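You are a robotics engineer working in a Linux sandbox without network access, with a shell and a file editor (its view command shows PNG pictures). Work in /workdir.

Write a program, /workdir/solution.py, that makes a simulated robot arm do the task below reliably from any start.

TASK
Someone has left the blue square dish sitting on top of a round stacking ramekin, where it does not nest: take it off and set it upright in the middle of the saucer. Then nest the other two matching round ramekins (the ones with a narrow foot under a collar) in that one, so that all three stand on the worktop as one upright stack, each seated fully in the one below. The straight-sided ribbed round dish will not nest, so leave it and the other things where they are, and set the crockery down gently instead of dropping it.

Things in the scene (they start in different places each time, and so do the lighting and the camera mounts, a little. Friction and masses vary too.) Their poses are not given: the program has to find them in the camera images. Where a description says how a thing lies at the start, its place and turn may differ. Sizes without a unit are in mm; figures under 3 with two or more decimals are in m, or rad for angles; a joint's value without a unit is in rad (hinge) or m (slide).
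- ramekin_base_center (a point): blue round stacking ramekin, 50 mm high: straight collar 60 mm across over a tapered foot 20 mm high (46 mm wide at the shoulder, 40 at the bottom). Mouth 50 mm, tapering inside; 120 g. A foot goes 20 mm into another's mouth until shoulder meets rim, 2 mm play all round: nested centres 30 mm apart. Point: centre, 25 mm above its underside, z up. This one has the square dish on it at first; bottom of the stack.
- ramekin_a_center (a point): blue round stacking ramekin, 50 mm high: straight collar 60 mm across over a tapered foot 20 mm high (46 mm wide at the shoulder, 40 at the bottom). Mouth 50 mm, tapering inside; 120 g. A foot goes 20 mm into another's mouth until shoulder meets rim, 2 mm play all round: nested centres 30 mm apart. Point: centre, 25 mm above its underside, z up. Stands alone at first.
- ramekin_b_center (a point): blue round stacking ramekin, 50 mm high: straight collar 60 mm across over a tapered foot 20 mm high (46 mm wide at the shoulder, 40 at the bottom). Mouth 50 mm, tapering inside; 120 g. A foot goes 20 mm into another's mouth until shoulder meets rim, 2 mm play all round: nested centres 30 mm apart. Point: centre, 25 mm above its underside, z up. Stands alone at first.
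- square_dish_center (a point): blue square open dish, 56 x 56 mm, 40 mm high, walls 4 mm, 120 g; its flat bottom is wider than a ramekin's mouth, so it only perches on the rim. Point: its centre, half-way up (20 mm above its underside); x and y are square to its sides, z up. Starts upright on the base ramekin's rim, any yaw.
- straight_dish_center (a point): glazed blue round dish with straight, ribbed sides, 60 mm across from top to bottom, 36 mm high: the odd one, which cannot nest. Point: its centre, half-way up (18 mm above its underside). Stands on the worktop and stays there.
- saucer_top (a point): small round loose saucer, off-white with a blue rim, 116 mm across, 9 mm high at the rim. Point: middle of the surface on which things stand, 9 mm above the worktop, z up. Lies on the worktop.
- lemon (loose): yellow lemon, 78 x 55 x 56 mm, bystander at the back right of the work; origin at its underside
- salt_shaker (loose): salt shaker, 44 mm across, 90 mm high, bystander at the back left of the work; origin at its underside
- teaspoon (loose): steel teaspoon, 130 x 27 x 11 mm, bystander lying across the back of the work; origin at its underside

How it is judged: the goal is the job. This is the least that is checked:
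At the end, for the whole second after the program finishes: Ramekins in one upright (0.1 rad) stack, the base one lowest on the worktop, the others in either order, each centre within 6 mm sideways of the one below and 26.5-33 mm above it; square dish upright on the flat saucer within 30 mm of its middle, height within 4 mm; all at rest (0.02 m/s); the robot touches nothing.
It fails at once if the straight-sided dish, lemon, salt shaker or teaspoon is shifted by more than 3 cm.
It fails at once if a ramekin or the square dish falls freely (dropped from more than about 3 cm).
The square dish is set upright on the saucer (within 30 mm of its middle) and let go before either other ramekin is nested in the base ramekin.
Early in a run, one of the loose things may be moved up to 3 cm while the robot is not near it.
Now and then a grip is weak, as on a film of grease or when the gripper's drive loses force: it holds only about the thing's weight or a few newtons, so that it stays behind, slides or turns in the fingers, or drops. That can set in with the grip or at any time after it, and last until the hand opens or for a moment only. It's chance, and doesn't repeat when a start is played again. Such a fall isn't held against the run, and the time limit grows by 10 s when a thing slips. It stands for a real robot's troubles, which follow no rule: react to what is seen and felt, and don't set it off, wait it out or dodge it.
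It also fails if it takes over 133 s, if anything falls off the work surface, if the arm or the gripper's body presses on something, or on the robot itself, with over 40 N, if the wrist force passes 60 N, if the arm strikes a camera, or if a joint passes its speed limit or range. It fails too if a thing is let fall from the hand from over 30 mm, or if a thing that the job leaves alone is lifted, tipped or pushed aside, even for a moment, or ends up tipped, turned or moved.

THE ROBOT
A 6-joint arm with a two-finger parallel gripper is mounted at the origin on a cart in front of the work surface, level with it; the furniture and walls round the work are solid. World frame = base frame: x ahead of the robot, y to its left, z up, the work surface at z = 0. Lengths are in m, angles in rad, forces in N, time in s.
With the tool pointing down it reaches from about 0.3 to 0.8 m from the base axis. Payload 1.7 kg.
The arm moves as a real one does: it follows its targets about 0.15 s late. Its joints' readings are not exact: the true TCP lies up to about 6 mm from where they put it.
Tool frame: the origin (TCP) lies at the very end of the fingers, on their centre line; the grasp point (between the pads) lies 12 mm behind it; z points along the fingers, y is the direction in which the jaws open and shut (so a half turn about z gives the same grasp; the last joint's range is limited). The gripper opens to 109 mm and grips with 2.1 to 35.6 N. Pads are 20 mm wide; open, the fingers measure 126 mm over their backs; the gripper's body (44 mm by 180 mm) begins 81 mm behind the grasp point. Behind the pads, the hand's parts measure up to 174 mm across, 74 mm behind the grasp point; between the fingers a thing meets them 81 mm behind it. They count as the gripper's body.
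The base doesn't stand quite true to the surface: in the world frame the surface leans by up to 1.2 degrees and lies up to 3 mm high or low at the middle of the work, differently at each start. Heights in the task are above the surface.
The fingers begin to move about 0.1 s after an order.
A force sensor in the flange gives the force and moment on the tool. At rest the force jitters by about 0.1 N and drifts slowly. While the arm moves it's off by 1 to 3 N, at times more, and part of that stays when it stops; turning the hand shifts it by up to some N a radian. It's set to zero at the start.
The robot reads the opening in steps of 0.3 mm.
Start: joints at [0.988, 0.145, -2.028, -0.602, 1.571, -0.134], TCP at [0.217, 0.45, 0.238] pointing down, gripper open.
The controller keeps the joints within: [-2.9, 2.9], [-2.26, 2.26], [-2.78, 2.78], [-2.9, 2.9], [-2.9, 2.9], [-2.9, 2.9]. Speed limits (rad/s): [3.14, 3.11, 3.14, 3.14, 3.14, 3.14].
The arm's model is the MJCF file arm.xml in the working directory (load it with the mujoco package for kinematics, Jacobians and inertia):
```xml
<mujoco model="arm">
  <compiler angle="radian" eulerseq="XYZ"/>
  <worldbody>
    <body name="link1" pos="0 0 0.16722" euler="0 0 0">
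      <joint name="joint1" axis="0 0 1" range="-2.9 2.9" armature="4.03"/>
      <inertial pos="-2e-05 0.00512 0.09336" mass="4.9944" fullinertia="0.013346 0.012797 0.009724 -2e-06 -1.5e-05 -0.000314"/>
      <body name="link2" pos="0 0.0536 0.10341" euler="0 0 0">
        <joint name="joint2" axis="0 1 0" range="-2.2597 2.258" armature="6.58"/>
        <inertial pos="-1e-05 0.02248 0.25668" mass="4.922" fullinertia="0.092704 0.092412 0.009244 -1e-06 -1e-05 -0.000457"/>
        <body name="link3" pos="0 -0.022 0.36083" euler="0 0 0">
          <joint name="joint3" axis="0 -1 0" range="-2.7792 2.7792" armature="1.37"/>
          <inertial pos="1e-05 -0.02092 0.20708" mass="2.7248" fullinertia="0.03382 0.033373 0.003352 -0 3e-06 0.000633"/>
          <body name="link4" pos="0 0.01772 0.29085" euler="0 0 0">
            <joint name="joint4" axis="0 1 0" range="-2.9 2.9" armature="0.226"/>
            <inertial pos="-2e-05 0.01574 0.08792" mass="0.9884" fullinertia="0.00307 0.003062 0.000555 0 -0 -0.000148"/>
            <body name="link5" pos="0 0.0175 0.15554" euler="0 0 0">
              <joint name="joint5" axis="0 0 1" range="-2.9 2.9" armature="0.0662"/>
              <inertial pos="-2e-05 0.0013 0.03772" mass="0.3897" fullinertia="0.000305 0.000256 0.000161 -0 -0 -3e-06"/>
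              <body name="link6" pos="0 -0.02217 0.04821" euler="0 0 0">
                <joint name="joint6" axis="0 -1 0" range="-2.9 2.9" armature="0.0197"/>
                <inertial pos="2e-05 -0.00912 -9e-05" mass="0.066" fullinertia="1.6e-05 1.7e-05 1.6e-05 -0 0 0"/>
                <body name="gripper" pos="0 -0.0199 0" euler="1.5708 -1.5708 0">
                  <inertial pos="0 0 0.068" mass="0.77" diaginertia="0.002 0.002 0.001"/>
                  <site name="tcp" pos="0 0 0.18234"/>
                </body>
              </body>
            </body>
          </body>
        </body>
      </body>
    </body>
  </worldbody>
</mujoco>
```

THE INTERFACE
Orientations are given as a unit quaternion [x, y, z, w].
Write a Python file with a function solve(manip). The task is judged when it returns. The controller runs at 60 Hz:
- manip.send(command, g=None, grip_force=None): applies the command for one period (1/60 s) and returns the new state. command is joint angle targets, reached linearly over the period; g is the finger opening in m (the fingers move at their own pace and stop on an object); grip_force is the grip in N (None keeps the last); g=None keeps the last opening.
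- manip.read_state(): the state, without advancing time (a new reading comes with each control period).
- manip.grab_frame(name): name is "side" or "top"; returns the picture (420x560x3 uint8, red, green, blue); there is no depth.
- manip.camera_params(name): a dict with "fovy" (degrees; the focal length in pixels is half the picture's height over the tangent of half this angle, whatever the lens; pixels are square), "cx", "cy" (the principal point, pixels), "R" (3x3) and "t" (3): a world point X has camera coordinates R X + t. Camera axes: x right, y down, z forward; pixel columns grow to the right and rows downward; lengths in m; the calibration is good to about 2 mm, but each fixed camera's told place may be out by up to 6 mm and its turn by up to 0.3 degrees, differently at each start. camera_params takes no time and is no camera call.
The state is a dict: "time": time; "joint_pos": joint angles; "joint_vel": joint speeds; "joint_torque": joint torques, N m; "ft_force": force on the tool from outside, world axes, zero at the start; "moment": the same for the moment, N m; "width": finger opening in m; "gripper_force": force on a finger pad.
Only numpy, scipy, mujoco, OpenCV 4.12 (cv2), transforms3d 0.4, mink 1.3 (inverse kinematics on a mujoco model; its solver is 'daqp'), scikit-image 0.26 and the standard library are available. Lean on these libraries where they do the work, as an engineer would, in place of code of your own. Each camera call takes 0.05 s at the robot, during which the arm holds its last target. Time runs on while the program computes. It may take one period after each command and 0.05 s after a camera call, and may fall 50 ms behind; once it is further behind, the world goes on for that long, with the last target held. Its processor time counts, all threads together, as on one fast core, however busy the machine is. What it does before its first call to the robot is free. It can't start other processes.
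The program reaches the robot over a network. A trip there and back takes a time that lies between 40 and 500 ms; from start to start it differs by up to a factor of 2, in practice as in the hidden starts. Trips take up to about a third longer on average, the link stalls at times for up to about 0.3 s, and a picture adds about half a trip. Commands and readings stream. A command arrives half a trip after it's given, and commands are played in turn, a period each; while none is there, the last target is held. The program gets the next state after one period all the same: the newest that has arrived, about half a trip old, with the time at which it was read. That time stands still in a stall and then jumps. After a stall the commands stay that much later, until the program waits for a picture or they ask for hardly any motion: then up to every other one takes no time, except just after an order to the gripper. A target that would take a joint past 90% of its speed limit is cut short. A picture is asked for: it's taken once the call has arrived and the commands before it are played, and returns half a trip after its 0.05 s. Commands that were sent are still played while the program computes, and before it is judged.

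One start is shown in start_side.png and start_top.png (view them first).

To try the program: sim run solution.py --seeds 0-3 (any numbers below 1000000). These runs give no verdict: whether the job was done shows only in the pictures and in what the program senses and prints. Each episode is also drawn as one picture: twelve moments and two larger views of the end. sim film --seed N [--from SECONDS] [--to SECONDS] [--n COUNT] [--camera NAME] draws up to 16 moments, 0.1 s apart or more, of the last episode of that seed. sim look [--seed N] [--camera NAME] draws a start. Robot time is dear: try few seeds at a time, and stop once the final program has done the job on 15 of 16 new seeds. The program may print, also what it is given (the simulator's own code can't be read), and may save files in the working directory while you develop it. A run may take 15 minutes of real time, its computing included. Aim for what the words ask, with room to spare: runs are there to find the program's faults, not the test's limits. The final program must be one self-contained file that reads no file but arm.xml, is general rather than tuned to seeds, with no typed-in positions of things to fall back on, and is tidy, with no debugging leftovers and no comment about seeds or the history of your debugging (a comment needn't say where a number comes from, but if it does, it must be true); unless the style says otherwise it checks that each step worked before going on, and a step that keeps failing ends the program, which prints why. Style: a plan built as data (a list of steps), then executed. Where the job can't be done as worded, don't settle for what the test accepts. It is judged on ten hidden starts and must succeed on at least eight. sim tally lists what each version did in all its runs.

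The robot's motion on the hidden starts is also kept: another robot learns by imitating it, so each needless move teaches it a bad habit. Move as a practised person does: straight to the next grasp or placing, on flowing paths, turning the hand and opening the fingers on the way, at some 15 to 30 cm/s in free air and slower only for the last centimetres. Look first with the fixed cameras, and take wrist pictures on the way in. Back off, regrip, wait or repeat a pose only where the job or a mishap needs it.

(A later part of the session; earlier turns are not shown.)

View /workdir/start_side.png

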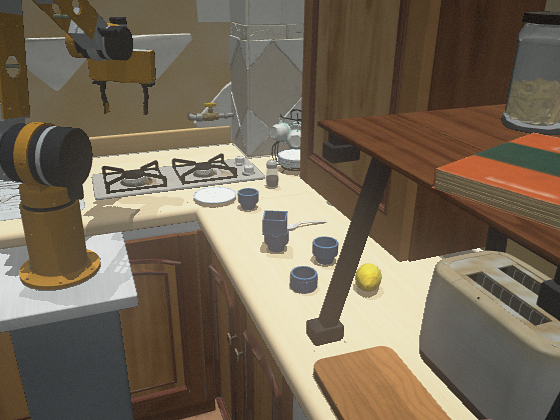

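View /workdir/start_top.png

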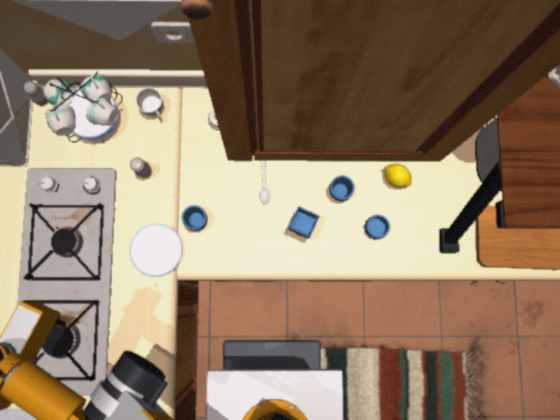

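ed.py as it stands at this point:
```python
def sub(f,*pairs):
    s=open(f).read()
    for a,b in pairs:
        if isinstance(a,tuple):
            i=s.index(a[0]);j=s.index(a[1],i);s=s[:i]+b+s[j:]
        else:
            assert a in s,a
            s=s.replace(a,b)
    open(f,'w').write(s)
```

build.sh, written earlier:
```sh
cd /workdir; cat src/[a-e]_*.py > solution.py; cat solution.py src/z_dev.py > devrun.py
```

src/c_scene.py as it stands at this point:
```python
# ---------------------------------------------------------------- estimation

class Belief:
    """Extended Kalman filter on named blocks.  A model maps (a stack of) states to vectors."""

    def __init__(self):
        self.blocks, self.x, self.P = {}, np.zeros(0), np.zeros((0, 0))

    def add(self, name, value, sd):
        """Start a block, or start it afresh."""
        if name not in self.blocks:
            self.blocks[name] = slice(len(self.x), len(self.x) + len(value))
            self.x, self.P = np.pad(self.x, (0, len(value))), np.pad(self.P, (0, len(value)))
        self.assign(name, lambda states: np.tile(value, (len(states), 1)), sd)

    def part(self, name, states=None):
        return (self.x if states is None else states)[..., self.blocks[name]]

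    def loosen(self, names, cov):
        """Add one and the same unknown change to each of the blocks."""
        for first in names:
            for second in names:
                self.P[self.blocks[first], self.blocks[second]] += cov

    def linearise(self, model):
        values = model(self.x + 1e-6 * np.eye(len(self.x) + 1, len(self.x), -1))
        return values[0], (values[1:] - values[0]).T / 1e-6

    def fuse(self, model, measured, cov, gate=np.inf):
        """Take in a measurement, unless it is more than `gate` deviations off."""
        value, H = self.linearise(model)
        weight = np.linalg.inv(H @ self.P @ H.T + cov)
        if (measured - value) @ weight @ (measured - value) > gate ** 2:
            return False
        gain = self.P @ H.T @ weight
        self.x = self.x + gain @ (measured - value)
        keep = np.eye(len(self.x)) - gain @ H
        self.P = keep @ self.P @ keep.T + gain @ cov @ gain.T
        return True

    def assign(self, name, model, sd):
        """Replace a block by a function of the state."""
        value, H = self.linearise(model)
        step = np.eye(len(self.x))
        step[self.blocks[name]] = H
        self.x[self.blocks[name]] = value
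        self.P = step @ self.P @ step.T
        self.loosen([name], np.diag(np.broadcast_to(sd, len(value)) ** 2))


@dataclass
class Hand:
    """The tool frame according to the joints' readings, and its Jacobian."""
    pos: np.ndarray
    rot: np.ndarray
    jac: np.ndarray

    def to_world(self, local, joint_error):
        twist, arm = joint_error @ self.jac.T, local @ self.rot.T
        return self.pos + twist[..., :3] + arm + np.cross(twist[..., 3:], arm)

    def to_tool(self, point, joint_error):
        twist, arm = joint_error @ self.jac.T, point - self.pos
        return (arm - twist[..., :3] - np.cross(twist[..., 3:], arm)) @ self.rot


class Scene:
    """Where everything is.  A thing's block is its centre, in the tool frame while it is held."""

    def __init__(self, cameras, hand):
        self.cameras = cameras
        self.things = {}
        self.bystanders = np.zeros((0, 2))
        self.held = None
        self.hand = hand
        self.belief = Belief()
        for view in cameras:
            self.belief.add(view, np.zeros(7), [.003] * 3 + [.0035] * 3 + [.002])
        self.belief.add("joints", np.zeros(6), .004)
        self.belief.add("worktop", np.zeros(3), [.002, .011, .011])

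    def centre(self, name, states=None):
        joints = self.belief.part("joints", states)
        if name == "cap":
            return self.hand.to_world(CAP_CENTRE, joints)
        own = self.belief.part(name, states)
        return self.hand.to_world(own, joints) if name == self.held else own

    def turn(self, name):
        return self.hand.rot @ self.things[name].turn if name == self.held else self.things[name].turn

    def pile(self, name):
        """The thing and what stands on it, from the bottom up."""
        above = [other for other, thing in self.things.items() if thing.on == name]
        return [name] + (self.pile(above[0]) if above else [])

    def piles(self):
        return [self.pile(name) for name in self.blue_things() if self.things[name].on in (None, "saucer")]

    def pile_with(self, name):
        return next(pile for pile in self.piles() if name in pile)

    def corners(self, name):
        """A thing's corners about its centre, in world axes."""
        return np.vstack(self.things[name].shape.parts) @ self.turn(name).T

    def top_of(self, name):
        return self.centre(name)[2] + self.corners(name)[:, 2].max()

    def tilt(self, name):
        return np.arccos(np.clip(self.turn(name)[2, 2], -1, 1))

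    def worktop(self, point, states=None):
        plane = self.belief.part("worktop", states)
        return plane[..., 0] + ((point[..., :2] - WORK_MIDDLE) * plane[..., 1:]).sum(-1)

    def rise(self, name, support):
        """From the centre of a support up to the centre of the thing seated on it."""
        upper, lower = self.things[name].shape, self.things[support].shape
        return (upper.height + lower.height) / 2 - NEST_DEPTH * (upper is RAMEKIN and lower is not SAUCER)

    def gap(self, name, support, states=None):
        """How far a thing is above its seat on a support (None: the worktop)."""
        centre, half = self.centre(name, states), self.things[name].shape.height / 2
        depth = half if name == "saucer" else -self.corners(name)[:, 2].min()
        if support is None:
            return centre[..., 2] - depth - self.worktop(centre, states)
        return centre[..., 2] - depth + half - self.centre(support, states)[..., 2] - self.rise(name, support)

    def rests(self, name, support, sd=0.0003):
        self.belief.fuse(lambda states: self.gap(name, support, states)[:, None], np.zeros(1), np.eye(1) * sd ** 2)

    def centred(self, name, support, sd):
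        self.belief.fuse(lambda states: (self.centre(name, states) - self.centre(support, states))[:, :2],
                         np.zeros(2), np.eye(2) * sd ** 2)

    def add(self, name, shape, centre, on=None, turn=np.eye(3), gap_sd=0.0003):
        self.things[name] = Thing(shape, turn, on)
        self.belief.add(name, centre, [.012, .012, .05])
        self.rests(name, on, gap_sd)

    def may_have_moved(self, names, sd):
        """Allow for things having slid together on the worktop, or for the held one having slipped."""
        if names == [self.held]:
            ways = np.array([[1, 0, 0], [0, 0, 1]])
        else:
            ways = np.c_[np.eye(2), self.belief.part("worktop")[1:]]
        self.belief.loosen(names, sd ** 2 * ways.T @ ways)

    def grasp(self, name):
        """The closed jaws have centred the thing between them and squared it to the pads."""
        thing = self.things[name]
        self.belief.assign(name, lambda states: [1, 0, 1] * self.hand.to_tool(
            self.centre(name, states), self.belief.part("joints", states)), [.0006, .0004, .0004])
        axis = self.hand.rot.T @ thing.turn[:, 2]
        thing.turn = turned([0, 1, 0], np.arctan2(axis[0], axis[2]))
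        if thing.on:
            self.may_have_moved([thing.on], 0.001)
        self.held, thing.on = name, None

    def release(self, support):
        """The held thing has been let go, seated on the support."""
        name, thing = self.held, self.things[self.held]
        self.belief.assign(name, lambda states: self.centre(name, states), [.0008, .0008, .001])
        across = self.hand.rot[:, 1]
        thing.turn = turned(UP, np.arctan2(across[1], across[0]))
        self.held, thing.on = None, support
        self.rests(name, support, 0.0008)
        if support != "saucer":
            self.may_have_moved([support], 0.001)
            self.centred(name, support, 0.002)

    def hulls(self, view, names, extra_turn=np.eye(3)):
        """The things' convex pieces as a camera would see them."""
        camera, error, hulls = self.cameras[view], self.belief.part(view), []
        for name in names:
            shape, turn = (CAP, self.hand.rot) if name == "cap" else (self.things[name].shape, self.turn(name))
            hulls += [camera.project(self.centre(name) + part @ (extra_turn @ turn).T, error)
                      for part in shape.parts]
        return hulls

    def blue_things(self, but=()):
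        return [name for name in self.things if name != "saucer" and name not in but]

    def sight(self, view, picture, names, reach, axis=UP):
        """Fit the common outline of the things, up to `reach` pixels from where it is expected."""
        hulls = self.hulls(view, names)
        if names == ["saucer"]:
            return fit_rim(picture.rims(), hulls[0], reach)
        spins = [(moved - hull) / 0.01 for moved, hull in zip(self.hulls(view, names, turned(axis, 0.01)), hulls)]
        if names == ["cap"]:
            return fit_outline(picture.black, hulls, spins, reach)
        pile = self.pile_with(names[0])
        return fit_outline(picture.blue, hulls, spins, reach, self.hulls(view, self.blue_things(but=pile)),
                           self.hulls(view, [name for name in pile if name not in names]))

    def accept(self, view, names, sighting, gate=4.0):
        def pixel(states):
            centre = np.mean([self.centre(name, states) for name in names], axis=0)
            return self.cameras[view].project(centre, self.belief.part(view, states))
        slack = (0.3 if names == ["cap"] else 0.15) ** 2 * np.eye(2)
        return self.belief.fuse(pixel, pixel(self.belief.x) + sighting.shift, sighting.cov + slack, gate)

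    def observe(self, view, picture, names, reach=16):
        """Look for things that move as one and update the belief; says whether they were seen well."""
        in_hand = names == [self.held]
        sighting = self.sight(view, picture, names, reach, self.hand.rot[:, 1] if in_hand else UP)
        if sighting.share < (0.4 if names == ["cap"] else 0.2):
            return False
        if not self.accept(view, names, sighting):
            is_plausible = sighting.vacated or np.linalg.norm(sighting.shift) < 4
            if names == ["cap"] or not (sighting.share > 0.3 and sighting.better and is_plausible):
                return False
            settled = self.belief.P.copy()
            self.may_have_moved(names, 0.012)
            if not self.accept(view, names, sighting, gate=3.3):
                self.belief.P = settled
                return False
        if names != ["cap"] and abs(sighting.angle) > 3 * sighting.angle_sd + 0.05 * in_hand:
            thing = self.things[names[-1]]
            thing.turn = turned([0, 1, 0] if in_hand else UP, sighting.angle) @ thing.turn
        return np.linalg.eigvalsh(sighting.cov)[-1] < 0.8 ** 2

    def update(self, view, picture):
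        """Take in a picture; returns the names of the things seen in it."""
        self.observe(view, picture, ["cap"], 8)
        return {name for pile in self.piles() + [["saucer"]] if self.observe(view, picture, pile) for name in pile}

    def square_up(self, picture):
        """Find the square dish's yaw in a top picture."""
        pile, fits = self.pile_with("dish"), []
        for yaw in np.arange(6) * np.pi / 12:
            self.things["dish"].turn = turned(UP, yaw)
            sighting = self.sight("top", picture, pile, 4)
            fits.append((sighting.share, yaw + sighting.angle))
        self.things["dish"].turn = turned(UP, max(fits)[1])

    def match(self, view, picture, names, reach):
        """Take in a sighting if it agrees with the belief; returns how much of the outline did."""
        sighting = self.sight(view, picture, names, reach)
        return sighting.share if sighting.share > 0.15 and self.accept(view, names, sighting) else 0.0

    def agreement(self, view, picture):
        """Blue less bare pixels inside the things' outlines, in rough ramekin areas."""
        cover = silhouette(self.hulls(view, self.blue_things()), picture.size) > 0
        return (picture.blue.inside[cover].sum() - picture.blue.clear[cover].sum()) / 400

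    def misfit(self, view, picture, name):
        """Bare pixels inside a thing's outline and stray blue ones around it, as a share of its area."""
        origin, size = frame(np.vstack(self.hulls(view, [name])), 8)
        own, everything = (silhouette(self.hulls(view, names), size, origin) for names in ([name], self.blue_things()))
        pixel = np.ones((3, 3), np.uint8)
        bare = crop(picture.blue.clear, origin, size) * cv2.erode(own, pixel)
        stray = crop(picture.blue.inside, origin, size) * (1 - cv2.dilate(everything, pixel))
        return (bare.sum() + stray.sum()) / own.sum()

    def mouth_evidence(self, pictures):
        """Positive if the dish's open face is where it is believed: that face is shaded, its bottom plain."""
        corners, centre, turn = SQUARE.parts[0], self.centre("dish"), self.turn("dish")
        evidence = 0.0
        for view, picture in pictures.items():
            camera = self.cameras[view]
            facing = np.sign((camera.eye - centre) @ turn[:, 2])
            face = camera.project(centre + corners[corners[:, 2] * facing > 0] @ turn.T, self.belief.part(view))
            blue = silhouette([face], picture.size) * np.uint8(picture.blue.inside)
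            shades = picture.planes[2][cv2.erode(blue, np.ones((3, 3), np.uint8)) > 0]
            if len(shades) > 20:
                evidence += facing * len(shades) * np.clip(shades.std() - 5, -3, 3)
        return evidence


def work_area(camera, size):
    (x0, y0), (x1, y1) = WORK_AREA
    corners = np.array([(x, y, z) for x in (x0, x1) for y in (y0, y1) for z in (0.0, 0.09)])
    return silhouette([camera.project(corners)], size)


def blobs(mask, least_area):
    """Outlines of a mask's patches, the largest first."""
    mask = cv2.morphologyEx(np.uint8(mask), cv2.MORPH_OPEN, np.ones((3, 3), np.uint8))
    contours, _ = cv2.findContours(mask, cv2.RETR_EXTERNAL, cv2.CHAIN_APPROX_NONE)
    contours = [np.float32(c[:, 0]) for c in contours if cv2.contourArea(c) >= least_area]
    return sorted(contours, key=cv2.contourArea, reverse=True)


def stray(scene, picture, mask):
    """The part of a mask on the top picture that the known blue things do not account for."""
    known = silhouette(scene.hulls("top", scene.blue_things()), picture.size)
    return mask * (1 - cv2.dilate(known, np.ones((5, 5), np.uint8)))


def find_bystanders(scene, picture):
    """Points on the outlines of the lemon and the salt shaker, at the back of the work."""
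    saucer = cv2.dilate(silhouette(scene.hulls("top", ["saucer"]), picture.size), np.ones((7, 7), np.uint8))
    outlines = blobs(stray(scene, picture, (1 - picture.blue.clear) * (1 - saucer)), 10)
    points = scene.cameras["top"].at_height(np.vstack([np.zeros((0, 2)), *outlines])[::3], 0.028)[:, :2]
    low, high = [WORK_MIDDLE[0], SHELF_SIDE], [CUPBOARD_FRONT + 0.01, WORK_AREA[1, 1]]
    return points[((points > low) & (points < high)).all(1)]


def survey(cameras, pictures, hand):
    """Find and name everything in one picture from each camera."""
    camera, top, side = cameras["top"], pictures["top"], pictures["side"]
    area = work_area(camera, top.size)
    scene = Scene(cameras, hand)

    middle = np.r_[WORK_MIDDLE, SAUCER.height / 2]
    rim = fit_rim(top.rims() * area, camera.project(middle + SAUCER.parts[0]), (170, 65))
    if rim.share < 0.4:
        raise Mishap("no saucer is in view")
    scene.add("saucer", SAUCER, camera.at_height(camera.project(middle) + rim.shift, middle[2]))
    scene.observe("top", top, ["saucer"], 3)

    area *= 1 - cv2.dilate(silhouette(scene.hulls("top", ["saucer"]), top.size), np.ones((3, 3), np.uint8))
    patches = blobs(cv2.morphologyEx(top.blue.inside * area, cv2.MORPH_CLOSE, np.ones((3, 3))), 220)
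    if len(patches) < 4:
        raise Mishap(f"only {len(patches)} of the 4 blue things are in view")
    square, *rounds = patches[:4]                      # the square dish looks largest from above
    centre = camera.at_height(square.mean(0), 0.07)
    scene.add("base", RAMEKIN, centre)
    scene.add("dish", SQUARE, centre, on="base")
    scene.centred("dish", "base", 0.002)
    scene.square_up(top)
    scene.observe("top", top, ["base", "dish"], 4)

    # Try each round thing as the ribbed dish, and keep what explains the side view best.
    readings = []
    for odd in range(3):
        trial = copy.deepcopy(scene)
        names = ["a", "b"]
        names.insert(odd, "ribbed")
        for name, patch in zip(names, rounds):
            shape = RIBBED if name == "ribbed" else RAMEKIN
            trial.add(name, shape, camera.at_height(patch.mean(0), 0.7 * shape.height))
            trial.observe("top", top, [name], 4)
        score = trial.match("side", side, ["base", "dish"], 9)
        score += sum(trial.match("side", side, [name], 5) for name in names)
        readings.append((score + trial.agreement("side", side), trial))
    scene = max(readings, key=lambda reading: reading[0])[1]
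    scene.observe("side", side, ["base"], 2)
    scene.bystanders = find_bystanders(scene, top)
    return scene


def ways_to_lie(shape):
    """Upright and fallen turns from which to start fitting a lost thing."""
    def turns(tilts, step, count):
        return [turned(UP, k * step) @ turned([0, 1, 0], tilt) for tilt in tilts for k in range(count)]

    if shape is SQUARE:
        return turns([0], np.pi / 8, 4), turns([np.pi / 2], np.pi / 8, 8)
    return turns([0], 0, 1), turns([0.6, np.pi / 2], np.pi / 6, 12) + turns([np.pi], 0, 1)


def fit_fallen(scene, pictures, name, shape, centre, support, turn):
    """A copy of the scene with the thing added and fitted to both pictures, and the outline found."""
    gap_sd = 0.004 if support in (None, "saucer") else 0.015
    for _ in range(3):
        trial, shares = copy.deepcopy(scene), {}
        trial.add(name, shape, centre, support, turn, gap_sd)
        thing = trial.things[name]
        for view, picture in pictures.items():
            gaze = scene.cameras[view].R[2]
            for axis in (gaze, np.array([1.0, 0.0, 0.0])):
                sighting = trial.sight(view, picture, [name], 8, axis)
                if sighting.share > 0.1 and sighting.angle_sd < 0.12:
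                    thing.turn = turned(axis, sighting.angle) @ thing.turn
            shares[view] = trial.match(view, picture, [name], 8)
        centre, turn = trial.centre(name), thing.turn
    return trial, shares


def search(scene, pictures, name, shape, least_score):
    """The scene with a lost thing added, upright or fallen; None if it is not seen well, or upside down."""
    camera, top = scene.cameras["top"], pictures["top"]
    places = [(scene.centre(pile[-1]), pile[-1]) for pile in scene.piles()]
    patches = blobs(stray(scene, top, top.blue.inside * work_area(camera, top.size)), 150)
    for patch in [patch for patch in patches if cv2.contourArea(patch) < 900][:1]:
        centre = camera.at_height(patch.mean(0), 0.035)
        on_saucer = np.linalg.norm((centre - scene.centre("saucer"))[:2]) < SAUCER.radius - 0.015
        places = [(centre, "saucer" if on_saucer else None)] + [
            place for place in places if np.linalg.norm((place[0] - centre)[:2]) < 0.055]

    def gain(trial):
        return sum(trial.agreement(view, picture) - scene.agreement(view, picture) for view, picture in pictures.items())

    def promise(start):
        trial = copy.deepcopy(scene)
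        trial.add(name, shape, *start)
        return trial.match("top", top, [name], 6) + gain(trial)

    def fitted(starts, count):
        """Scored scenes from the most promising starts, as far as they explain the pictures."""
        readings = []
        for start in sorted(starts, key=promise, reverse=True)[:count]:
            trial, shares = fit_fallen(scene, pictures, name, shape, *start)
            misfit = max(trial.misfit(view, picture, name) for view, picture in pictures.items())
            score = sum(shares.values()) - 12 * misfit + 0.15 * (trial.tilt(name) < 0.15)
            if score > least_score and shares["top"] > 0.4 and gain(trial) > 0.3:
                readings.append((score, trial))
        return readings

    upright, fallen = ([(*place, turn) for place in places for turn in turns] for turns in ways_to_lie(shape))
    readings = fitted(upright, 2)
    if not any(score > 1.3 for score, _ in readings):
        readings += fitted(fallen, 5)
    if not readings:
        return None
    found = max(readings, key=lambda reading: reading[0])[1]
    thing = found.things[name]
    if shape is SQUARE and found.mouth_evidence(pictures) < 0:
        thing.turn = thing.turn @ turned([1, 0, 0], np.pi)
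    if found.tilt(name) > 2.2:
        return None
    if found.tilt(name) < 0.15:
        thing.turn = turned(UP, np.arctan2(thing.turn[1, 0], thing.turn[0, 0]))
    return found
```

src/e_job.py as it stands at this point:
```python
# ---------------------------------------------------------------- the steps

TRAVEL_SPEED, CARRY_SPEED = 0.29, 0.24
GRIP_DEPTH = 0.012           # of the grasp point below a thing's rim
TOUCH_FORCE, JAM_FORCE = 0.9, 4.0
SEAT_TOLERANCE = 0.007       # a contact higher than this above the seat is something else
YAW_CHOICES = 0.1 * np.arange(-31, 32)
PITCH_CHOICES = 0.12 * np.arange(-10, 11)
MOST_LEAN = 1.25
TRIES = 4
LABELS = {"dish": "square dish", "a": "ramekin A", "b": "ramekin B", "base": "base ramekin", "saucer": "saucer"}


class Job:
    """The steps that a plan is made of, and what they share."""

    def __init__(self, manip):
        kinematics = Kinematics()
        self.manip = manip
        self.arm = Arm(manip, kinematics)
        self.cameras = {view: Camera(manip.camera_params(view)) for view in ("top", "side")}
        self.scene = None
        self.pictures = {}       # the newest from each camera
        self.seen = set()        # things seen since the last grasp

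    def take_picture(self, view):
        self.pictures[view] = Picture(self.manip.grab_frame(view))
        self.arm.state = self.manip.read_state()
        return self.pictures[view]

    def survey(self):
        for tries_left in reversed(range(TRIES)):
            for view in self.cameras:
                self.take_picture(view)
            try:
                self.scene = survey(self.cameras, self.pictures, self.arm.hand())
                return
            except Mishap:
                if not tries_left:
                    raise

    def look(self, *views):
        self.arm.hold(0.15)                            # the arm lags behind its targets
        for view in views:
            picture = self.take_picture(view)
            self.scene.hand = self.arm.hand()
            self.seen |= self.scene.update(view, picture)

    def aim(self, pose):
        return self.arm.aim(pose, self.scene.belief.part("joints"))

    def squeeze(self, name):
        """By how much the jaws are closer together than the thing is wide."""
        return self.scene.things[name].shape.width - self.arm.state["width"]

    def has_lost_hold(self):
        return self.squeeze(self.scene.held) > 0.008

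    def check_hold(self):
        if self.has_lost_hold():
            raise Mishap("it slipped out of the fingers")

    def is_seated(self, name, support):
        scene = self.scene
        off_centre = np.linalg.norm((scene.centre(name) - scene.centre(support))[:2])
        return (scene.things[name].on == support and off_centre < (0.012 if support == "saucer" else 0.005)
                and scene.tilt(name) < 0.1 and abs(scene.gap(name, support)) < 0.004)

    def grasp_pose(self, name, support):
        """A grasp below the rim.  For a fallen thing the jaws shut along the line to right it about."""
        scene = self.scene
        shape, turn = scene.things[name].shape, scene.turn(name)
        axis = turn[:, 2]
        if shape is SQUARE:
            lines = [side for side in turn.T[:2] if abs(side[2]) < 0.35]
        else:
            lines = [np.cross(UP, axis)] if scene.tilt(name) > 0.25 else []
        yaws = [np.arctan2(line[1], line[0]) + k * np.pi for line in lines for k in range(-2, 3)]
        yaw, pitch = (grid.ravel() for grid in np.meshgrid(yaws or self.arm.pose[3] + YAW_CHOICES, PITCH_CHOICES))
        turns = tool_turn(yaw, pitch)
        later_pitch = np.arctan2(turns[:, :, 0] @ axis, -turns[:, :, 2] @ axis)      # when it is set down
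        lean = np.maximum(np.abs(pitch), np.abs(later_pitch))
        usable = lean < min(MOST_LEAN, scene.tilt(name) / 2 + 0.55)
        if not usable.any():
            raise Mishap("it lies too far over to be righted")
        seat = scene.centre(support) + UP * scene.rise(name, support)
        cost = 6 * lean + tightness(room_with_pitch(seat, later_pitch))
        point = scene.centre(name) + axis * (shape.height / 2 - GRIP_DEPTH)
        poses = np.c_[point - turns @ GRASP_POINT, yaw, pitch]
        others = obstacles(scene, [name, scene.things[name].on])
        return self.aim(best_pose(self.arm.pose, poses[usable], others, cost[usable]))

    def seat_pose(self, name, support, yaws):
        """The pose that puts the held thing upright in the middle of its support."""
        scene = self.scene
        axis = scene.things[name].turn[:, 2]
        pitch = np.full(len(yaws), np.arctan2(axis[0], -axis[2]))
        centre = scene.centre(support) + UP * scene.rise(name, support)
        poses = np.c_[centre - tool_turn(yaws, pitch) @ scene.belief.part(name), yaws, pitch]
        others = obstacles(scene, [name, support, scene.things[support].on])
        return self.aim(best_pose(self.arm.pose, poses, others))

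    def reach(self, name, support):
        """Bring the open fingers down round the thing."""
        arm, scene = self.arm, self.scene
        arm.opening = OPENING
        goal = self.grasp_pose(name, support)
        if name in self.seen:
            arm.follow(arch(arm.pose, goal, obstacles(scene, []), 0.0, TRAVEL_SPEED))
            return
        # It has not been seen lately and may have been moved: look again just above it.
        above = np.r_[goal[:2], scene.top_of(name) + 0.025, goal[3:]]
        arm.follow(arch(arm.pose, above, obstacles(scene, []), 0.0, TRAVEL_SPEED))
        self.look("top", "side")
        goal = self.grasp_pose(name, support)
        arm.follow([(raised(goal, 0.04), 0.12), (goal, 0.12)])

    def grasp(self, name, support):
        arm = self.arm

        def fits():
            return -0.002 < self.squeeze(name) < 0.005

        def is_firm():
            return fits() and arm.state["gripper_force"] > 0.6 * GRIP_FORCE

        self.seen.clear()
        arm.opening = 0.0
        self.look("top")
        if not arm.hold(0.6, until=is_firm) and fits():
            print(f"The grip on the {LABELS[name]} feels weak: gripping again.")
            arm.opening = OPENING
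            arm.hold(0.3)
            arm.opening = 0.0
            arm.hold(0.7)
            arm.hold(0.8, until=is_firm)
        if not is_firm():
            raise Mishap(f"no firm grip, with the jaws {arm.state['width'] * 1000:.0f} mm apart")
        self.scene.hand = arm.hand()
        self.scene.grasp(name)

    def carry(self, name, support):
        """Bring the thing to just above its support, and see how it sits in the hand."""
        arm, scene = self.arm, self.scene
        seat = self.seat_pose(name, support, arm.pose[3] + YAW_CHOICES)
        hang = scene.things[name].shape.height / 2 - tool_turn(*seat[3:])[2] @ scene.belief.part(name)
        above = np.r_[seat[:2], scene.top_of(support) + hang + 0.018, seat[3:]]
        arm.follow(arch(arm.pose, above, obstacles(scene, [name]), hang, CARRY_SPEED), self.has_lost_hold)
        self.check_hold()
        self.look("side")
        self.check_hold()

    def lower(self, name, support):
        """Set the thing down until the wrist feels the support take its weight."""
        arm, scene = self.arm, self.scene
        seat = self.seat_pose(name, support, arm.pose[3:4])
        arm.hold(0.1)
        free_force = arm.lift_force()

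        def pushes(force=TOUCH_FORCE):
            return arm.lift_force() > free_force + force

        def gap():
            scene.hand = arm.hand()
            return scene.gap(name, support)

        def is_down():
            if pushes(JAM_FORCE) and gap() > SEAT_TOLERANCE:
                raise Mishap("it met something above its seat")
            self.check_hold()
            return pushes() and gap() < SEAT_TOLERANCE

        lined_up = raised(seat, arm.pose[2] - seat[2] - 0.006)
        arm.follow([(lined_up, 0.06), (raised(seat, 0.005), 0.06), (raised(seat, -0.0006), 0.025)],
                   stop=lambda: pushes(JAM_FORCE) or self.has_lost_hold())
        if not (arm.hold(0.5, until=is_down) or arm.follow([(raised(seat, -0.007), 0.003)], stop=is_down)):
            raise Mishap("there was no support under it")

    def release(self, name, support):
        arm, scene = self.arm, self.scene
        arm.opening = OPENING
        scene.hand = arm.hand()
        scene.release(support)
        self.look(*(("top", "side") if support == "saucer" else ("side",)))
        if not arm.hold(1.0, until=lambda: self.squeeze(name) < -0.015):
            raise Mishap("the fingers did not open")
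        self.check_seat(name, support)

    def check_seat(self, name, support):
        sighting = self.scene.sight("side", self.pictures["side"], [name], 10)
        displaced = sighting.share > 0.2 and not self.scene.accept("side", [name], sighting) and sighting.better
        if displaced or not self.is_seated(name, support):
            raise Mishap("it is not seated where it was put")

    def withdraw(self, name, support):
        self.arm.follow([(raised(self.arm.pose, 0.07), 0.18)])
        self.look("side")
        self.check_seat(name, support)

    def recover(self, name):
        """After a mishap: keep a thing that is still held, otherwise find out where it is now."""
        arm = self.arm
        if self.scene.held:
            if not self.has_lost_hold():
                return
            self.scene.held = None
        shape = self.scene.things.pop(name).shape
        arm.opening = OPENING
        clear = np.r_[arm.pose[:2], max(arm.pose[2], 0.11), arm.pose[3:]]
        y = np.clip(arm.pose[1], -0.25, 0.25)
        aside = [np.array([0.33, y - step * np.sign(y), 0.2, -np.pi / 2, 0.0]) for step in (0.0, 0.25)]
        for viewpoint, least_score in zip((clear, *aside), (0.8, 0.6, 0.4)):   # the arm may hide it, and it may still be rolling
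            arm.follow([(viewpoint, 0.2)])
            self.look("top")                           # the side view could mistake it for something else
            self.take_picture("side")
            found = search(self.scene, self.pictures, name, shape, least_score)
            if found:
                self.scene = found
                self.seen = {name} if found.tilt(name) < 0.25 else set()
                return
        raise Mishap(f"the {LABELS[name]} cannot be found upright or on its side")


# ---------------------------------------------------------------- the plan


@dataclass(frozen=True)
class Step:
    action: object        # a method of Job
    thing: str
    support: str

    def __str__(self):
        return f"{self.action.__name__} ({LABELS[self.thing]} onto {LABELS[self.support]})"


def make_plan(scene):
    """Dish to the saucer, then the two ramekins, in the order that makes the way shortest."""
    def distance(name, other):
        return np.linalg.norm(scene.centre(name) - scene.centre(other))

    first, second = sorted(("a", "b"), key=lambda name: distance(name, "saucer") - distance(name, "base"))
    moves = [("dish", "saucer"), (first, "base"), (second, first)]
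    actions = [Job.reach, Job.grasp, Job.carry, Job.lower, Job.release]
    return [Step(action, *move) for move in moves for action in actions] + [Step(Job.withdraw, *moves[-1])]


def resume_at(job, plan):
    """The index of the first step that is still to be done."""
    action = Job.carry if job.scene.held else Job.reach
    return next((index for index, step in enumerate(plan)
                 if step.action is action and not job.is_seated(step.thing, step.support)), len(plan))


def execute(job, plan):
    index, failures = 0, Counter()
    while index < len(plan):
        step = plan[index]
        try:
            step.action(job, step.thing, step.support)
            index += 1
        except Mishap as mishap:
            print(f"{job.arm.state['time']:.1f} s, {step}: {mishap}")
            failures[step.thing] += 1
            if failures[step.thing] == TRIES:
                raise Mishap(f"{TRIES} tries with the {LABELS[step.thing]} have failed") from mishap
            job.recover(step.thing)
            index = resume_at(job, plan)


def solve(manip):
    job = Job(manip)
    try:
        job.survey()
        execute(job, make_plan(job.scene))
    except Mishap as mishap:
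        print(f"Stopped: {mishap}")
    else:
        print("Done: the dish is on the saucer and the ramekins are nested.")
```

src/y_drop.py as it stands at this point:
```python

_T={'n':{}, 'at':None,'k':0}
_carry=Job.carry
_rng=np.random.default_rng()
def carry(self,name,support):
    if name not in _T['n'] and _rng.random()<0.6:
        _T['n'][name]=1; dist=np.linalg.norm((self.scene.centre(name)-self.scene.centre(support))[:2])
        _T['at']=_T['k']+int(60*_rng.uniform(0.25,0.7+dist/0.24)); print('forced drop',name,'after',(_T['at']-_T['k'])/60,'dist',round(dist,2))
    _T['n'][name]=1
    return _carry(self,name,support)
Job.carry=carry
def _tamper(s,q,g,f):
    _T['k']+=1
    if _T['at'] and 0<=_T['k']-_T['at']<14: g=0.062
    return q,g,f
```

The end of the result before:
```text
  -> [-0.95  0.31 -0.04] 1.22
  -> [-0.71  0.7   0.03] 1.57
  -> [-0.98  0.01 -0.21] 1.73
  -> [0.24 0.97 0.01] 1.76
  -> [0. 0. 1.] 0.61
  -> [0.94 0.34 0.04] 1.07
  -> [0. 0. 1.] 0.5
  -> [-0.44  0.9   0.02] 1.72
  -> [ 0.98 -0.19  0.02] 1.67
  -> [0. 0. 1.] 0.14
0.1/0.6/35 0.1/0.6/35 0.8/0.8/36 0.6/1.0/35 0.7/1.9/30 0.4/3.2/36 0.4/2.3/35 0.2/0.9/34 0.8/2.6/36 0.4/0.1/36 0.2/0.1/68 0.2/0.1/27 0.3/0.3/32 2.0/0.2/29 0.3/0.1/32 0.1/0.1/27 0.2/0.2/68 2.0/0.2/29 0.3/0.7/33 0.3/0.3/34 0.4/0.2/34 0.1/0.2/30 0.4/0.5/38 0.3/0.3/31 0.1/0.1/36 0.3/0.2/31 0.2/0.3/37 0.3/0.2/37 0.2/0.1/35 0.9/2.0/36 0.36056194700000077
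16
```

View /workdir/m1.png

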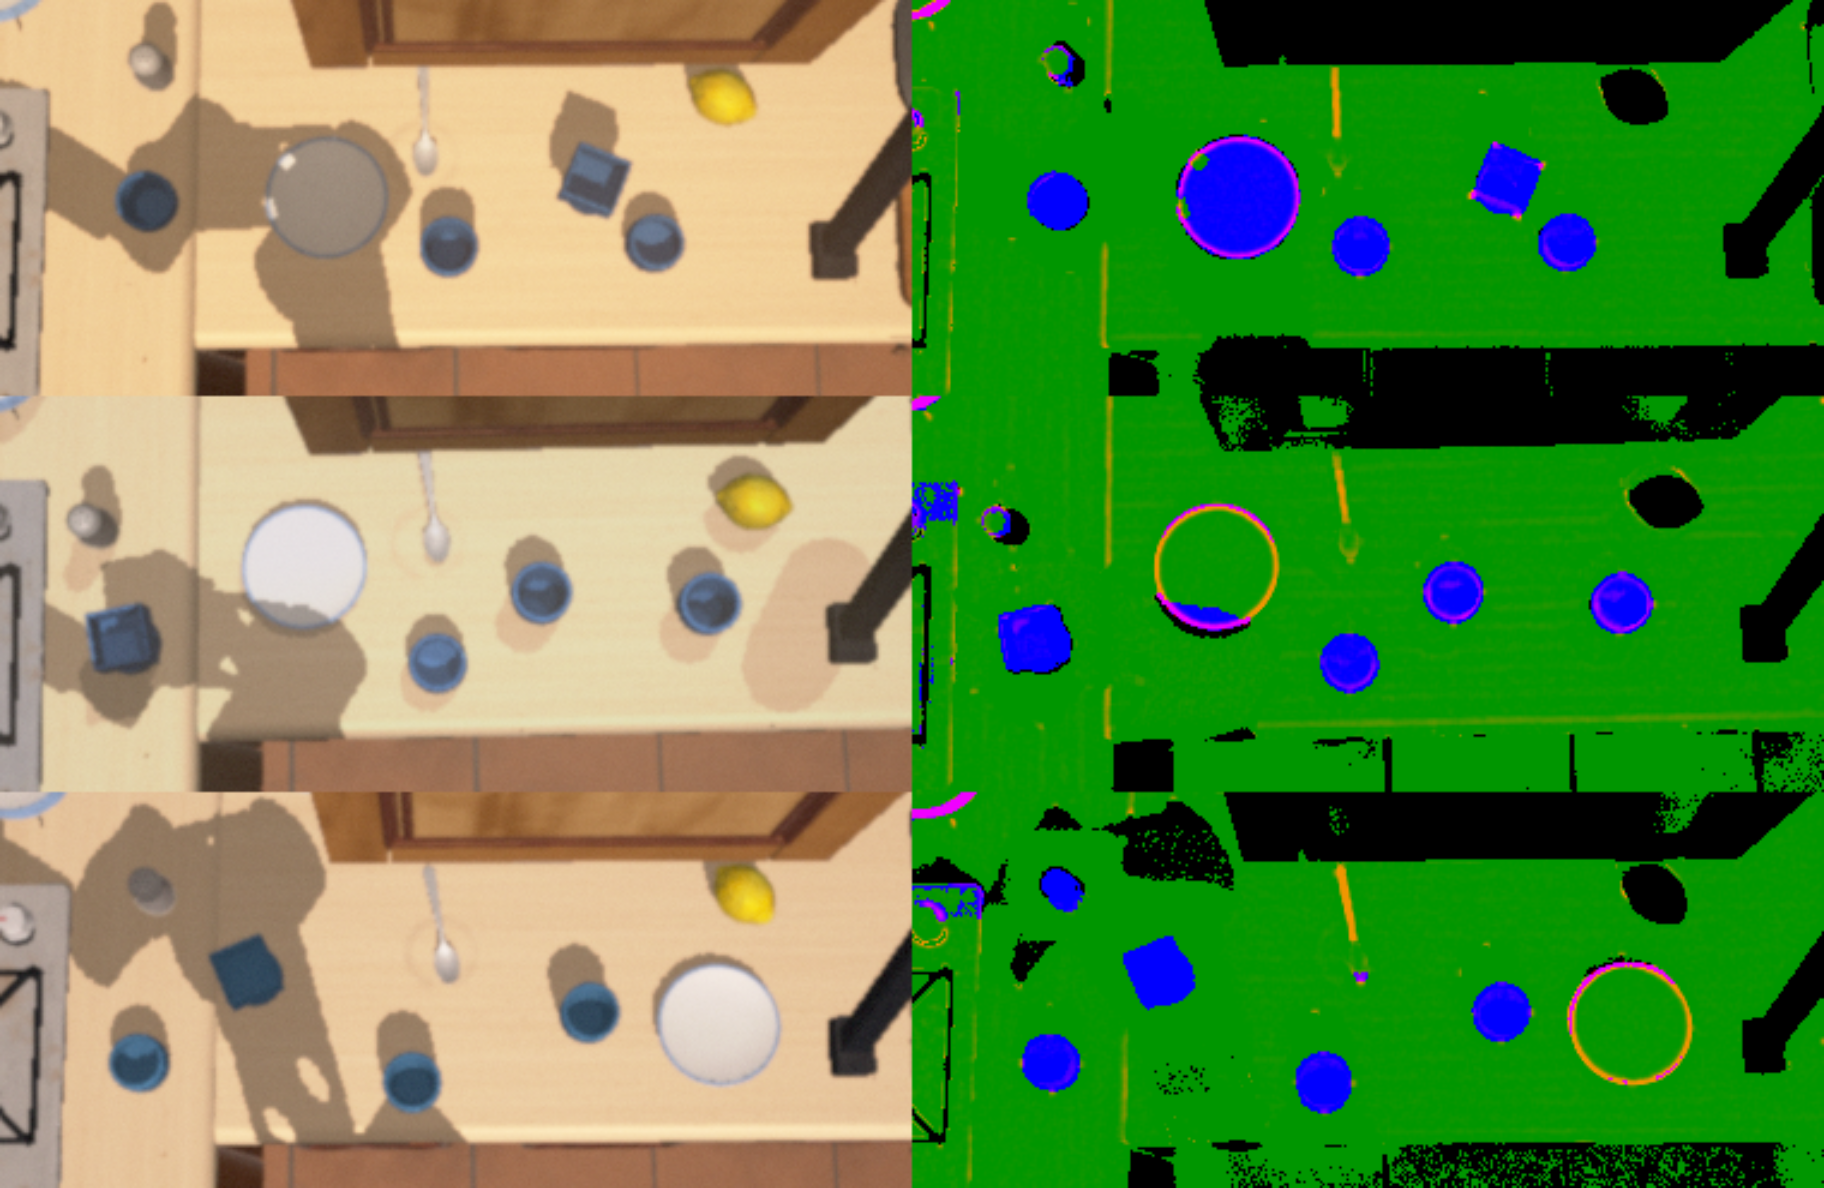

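```bash
cd /workdir; python - <<'E'
from ed import sub
sub('src/c_scene.py',
("low, high = [WORK_MIDDLE[0], SHELF_SIDE]","low, high = [WORK_MIDDLE[0] + 0.02, SHELF_SIDE]"),
("< 900][:1]:","< 900][:2]:"),
("""        places = [(centre, "saucer" if on_saucer else None)] + [
            place for place in places if np.linalg.norm((place[0] - centre)[:2]) < 0.055]
""","""        places.append((centre, "saucer" if on_saucer else None))
"""),
("def search(scene, pictures, name, shape, least_score):","def search(scene, pictures, name, shape, least_score, may_have_fallen):"),
("    if not any(score > 1.3 for score, _ in readings):","    if may_have_fallen and not any(score > 1.3 for score, _ in readings):"),
("    if found.tilt(name) > 2.2:","    if found.tilt(name) > (2.2 if may_have_fallen else 0.15):"))
sub('src/e_job.py',
(("        for viewpoint, least_score in zip","            if found:"),'''        # The arm may hide it and it may still be rolling: only a clear, upright sighting will do from close by.
        for viewpoint, least_score in zip((clear, *aside), (1.0, 0.7, 0.4)):
            arm.follow([(viewpoint, 0.2)])
            self.look("top")
            self.take_picture("side")
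            found = search(self.scene, self.pictures, name, shape, least_score, viewpoint is not clear)
'''))
s=open('src/y_drop.py').read()
s=s.replace("if name not in _T['n'] and _rng.random()<0.6:","if name not in _T['n'] and _rng.random()<0.7:").replace("uniform(0.25,0.7+dist/0.24)","uniform(0.35,0.2+dist/0.24)")
open('src/y_drop.py','w').write(s)
E
sh build.sh; F='^    seat\|drawn\|printed:\|REJ'; for s in 1031 1022 1030; do sim run devrun.py --seeds $s | grep -v "$F" | cut -c1-170; done;  sim run droprun.py --seeds 50-53 | grep -v "$F" | cut -c1-170
```

```text
seed 1031: ran (28.42 s, 0.12 s of it while the program computed)
  peaks (forces smoothed over 0.04 s; joint_speed as a share of its limit): {'wrist_N': 8.42, 'joint_speed': 0.25}
      gap dish 1.5 lean 0.00
      gap a -0.1 lean 0.00
      gap b 1.0 lean 0.00
    Done: the dish is on the saucer and the ramekins are nested.
    end 26.9 {'saucer': [481.2, 261.1, -1.0], 'base': [459.9, -169.5, 26.6], 'dish': [482.5, 262.4, 23.8], 'a': [459.3, -169.8, 56.3], 'b': [459.5, -170.1, 86.3], 'ribbed
    /workdir/data/r_1799221586222315724.pkl
1 run
seed 1022: ran (30.29 s, 0.1 s of it while the program computed)
  peaks (forces smoothed over 0.04 s; joint_speed as a share of its limit): {'wrist_N': 6.85, 'joint_speed': 0.28}
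      gap dish -0.2 lean -0.00
      gap b -0.5 lean 0.00
      gap a 0.8 lean 0.00
    Done: the dish is on the saucer and the ramekins are nested.
    end 28.8 {'saucer': [516.1, 99.4, 2.3], 'base': [522.4, -175.7, 21.2], 'dish': [516.9, 99.3, 26.7], 'a': [523.0, -176.5, 81.4], 'b': [523.0, -176.3, 51.3], 'ribbed': 
    /workdir/data/r_1799221708727959609.pkl
1 run
seed 1030: ran (31.22 s, 0.08 s of it while the program computed)
  peaks (forces smoothed over 0.04 s; joint_speed as a share of its limit): {'wrist_N': 7.23, 'joint_speed': 0.22}
      gap dish -0.2 lean 0.00
      gap a 0.7 lean 0.00
      gap b 0.5 lean 0.00
    Done: the dish is on the saucer and the ramekins are nested.
    end 29.7 {'saucer': [491.8, 306.9, 1.3], 'base': [548.7, 190.4, 21.3], 'dish': [492.9, 307.9, 26.1], 'a': [549.0, 190.5, 51.4], 'b': [549.4, 190.6, 81.7], 'ribbed': [
    /workdir/data/r_1799221829125943496.pkl
1 run
seed 50: ran (47.74 s, 4.72 s of it while the program computed)
  peaks (forces smoothed over 0.04 s; joint_speed as a share of its limit): {'wrist_N': 7.96, 'joint_speed': 0.9}
    forced drop dish after 1.0166666666666666 dist 0.42
    9.2 s, carry (square dish onto saucer): it slipped out of the fingers
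      gap dish 1.1 lean -1.08
    forced drop a after 2.5166666666666666 dist 0.59
    31.7 s, carry (ramekin A onto base ramekin): it slipped out of the fingers
    36.0 s, reach (ramekin A onto base ramekin): there is no room for the hand
    40.4 s, reach (ramekin A onto base ramekin): there is no room for the hand
    45.2 s, reach (ramekin A onto base ramekin): there is no room for the hand
    Stopped: 4 tries with the ramekin A have failed
    end 45.2 {'saucer': [530.9, 121.3, 4.2], 'base': [461.3, -297.8, 21.5], 'b': [417.5, 43.8, 25.6], 'ribbed': [513.3, -137.7, 14.9], 'dish': [532.6, 118.5, 28.3]}
    /workdir/data/r_1799222023644110316.pkl
seed 51: ran (46.17 s, 5.08 s of it while the program computed)
  peaks (forces smoothed over 0.04 s; joint_speed as a share of its limit): {'wrist_N': 5.87, 'joint_speed': 0.63}
    forced drop dish after 0.6666666666666666 dist 0.12
    9.4 s, carry (square dish onto saucer): it slipped out of the fingers
      gap dish 0.4 lean 0.25
    forced drop a after 1.0666666666666667 dist 0.42
    28.3 s, carry (ramekin A onto base ramekin): it slipped out of the fingers
    33.6 s, reach (ramekin A onto base ramekin): there is no room for the hand
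    38.4 s, reach (ramekin A onto base ramekin): there is no room for the hand
    43.9 s, reach (ramekin A onto base ramekin): there is no room for the hand
    Stopped: 4 tries with the ramekin A have failed
    end 43.9 {'saucer': [490.3, -45.9, 3.0], 'base': [591.0, -126.1, 24.9], 'b': [508.5, 139.2, 21.8], 'ribbed': [500.5, -264.1, 18.6], 'dish': [490.4, -44.7, 27.6]}
    /workdir/data/r_1799222002842137145.pkl
seed 52: ran (36.38 s, 0.32 s of it while the program computed)
  peaks (forces smoothed over 0.04 s; joint_speed as a share of its limit): {'wrist_N': 6.92, 'joint_speed': 0.29}
      gap dish 0.1 lean 0.00
      gap b 0.6 lean 0.00
    forced drop a after 0.4 dist 0.23
    23.4 s, carry (ramekin A onto ramekin B): it slipped out of the fingers
      gap a -0.3 lean 0.00
    Done: the dish is on the saucer and the ramekins are nested.
    end 34.9 {'saucer': [480.0, -275.2, 2.2], 'base': [517.4, 111.3, 23.7], 'dish': [482.2, -274.7, 27.0], 'b': [517.3, 111.3, 53.7], 'ribbed': [506.9, -145.6, 15.8], 'a'
    /workdir/data/r_1799221993527890926.pkl
seed 53: ran (39.51 s, 3.63 s of it while the program computed)
  peaks (forces smoothed over 0.04 s; joint_speed as a share of its limit): {'wrist_N': 15.4, 'joint_speed': 0.37}
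    forced drop dish after 0.8166666666666667 dist 0.25
    8.0 s, carry (square dish onto saucer): it slipped out of the fingers
      gap dish 1.5 lean 0.00
    forced drop a after 0.4666666666666667 dist 0.17
    23.5 s, carry (ramekin A onto base ramekin): it slipped out of the fingers
    28.2 s, reach (ramekin A onto base ramekin): there is no room for the hand
    32.8 s, reach (ramekin A onto base ramekin): there is no room for the hand
    37.2 s, reach (ramekin A onto base ramekin): there is no room for the hand
    Stopped: 4 tries with the ramekin A have failed
    end 37.2 {'saucer': [433.0, 251.7, 1.9], 'base': [525.0, 14.2, 23.6], 'ribbed': [420.0, -273.9, 18.7], 'b': [553.9, -102.1, 24.0], 'dish': [433.2, 252.6, 26.7]}
    /workdir/data/r_1799221969498886799.pkl
4 run
```

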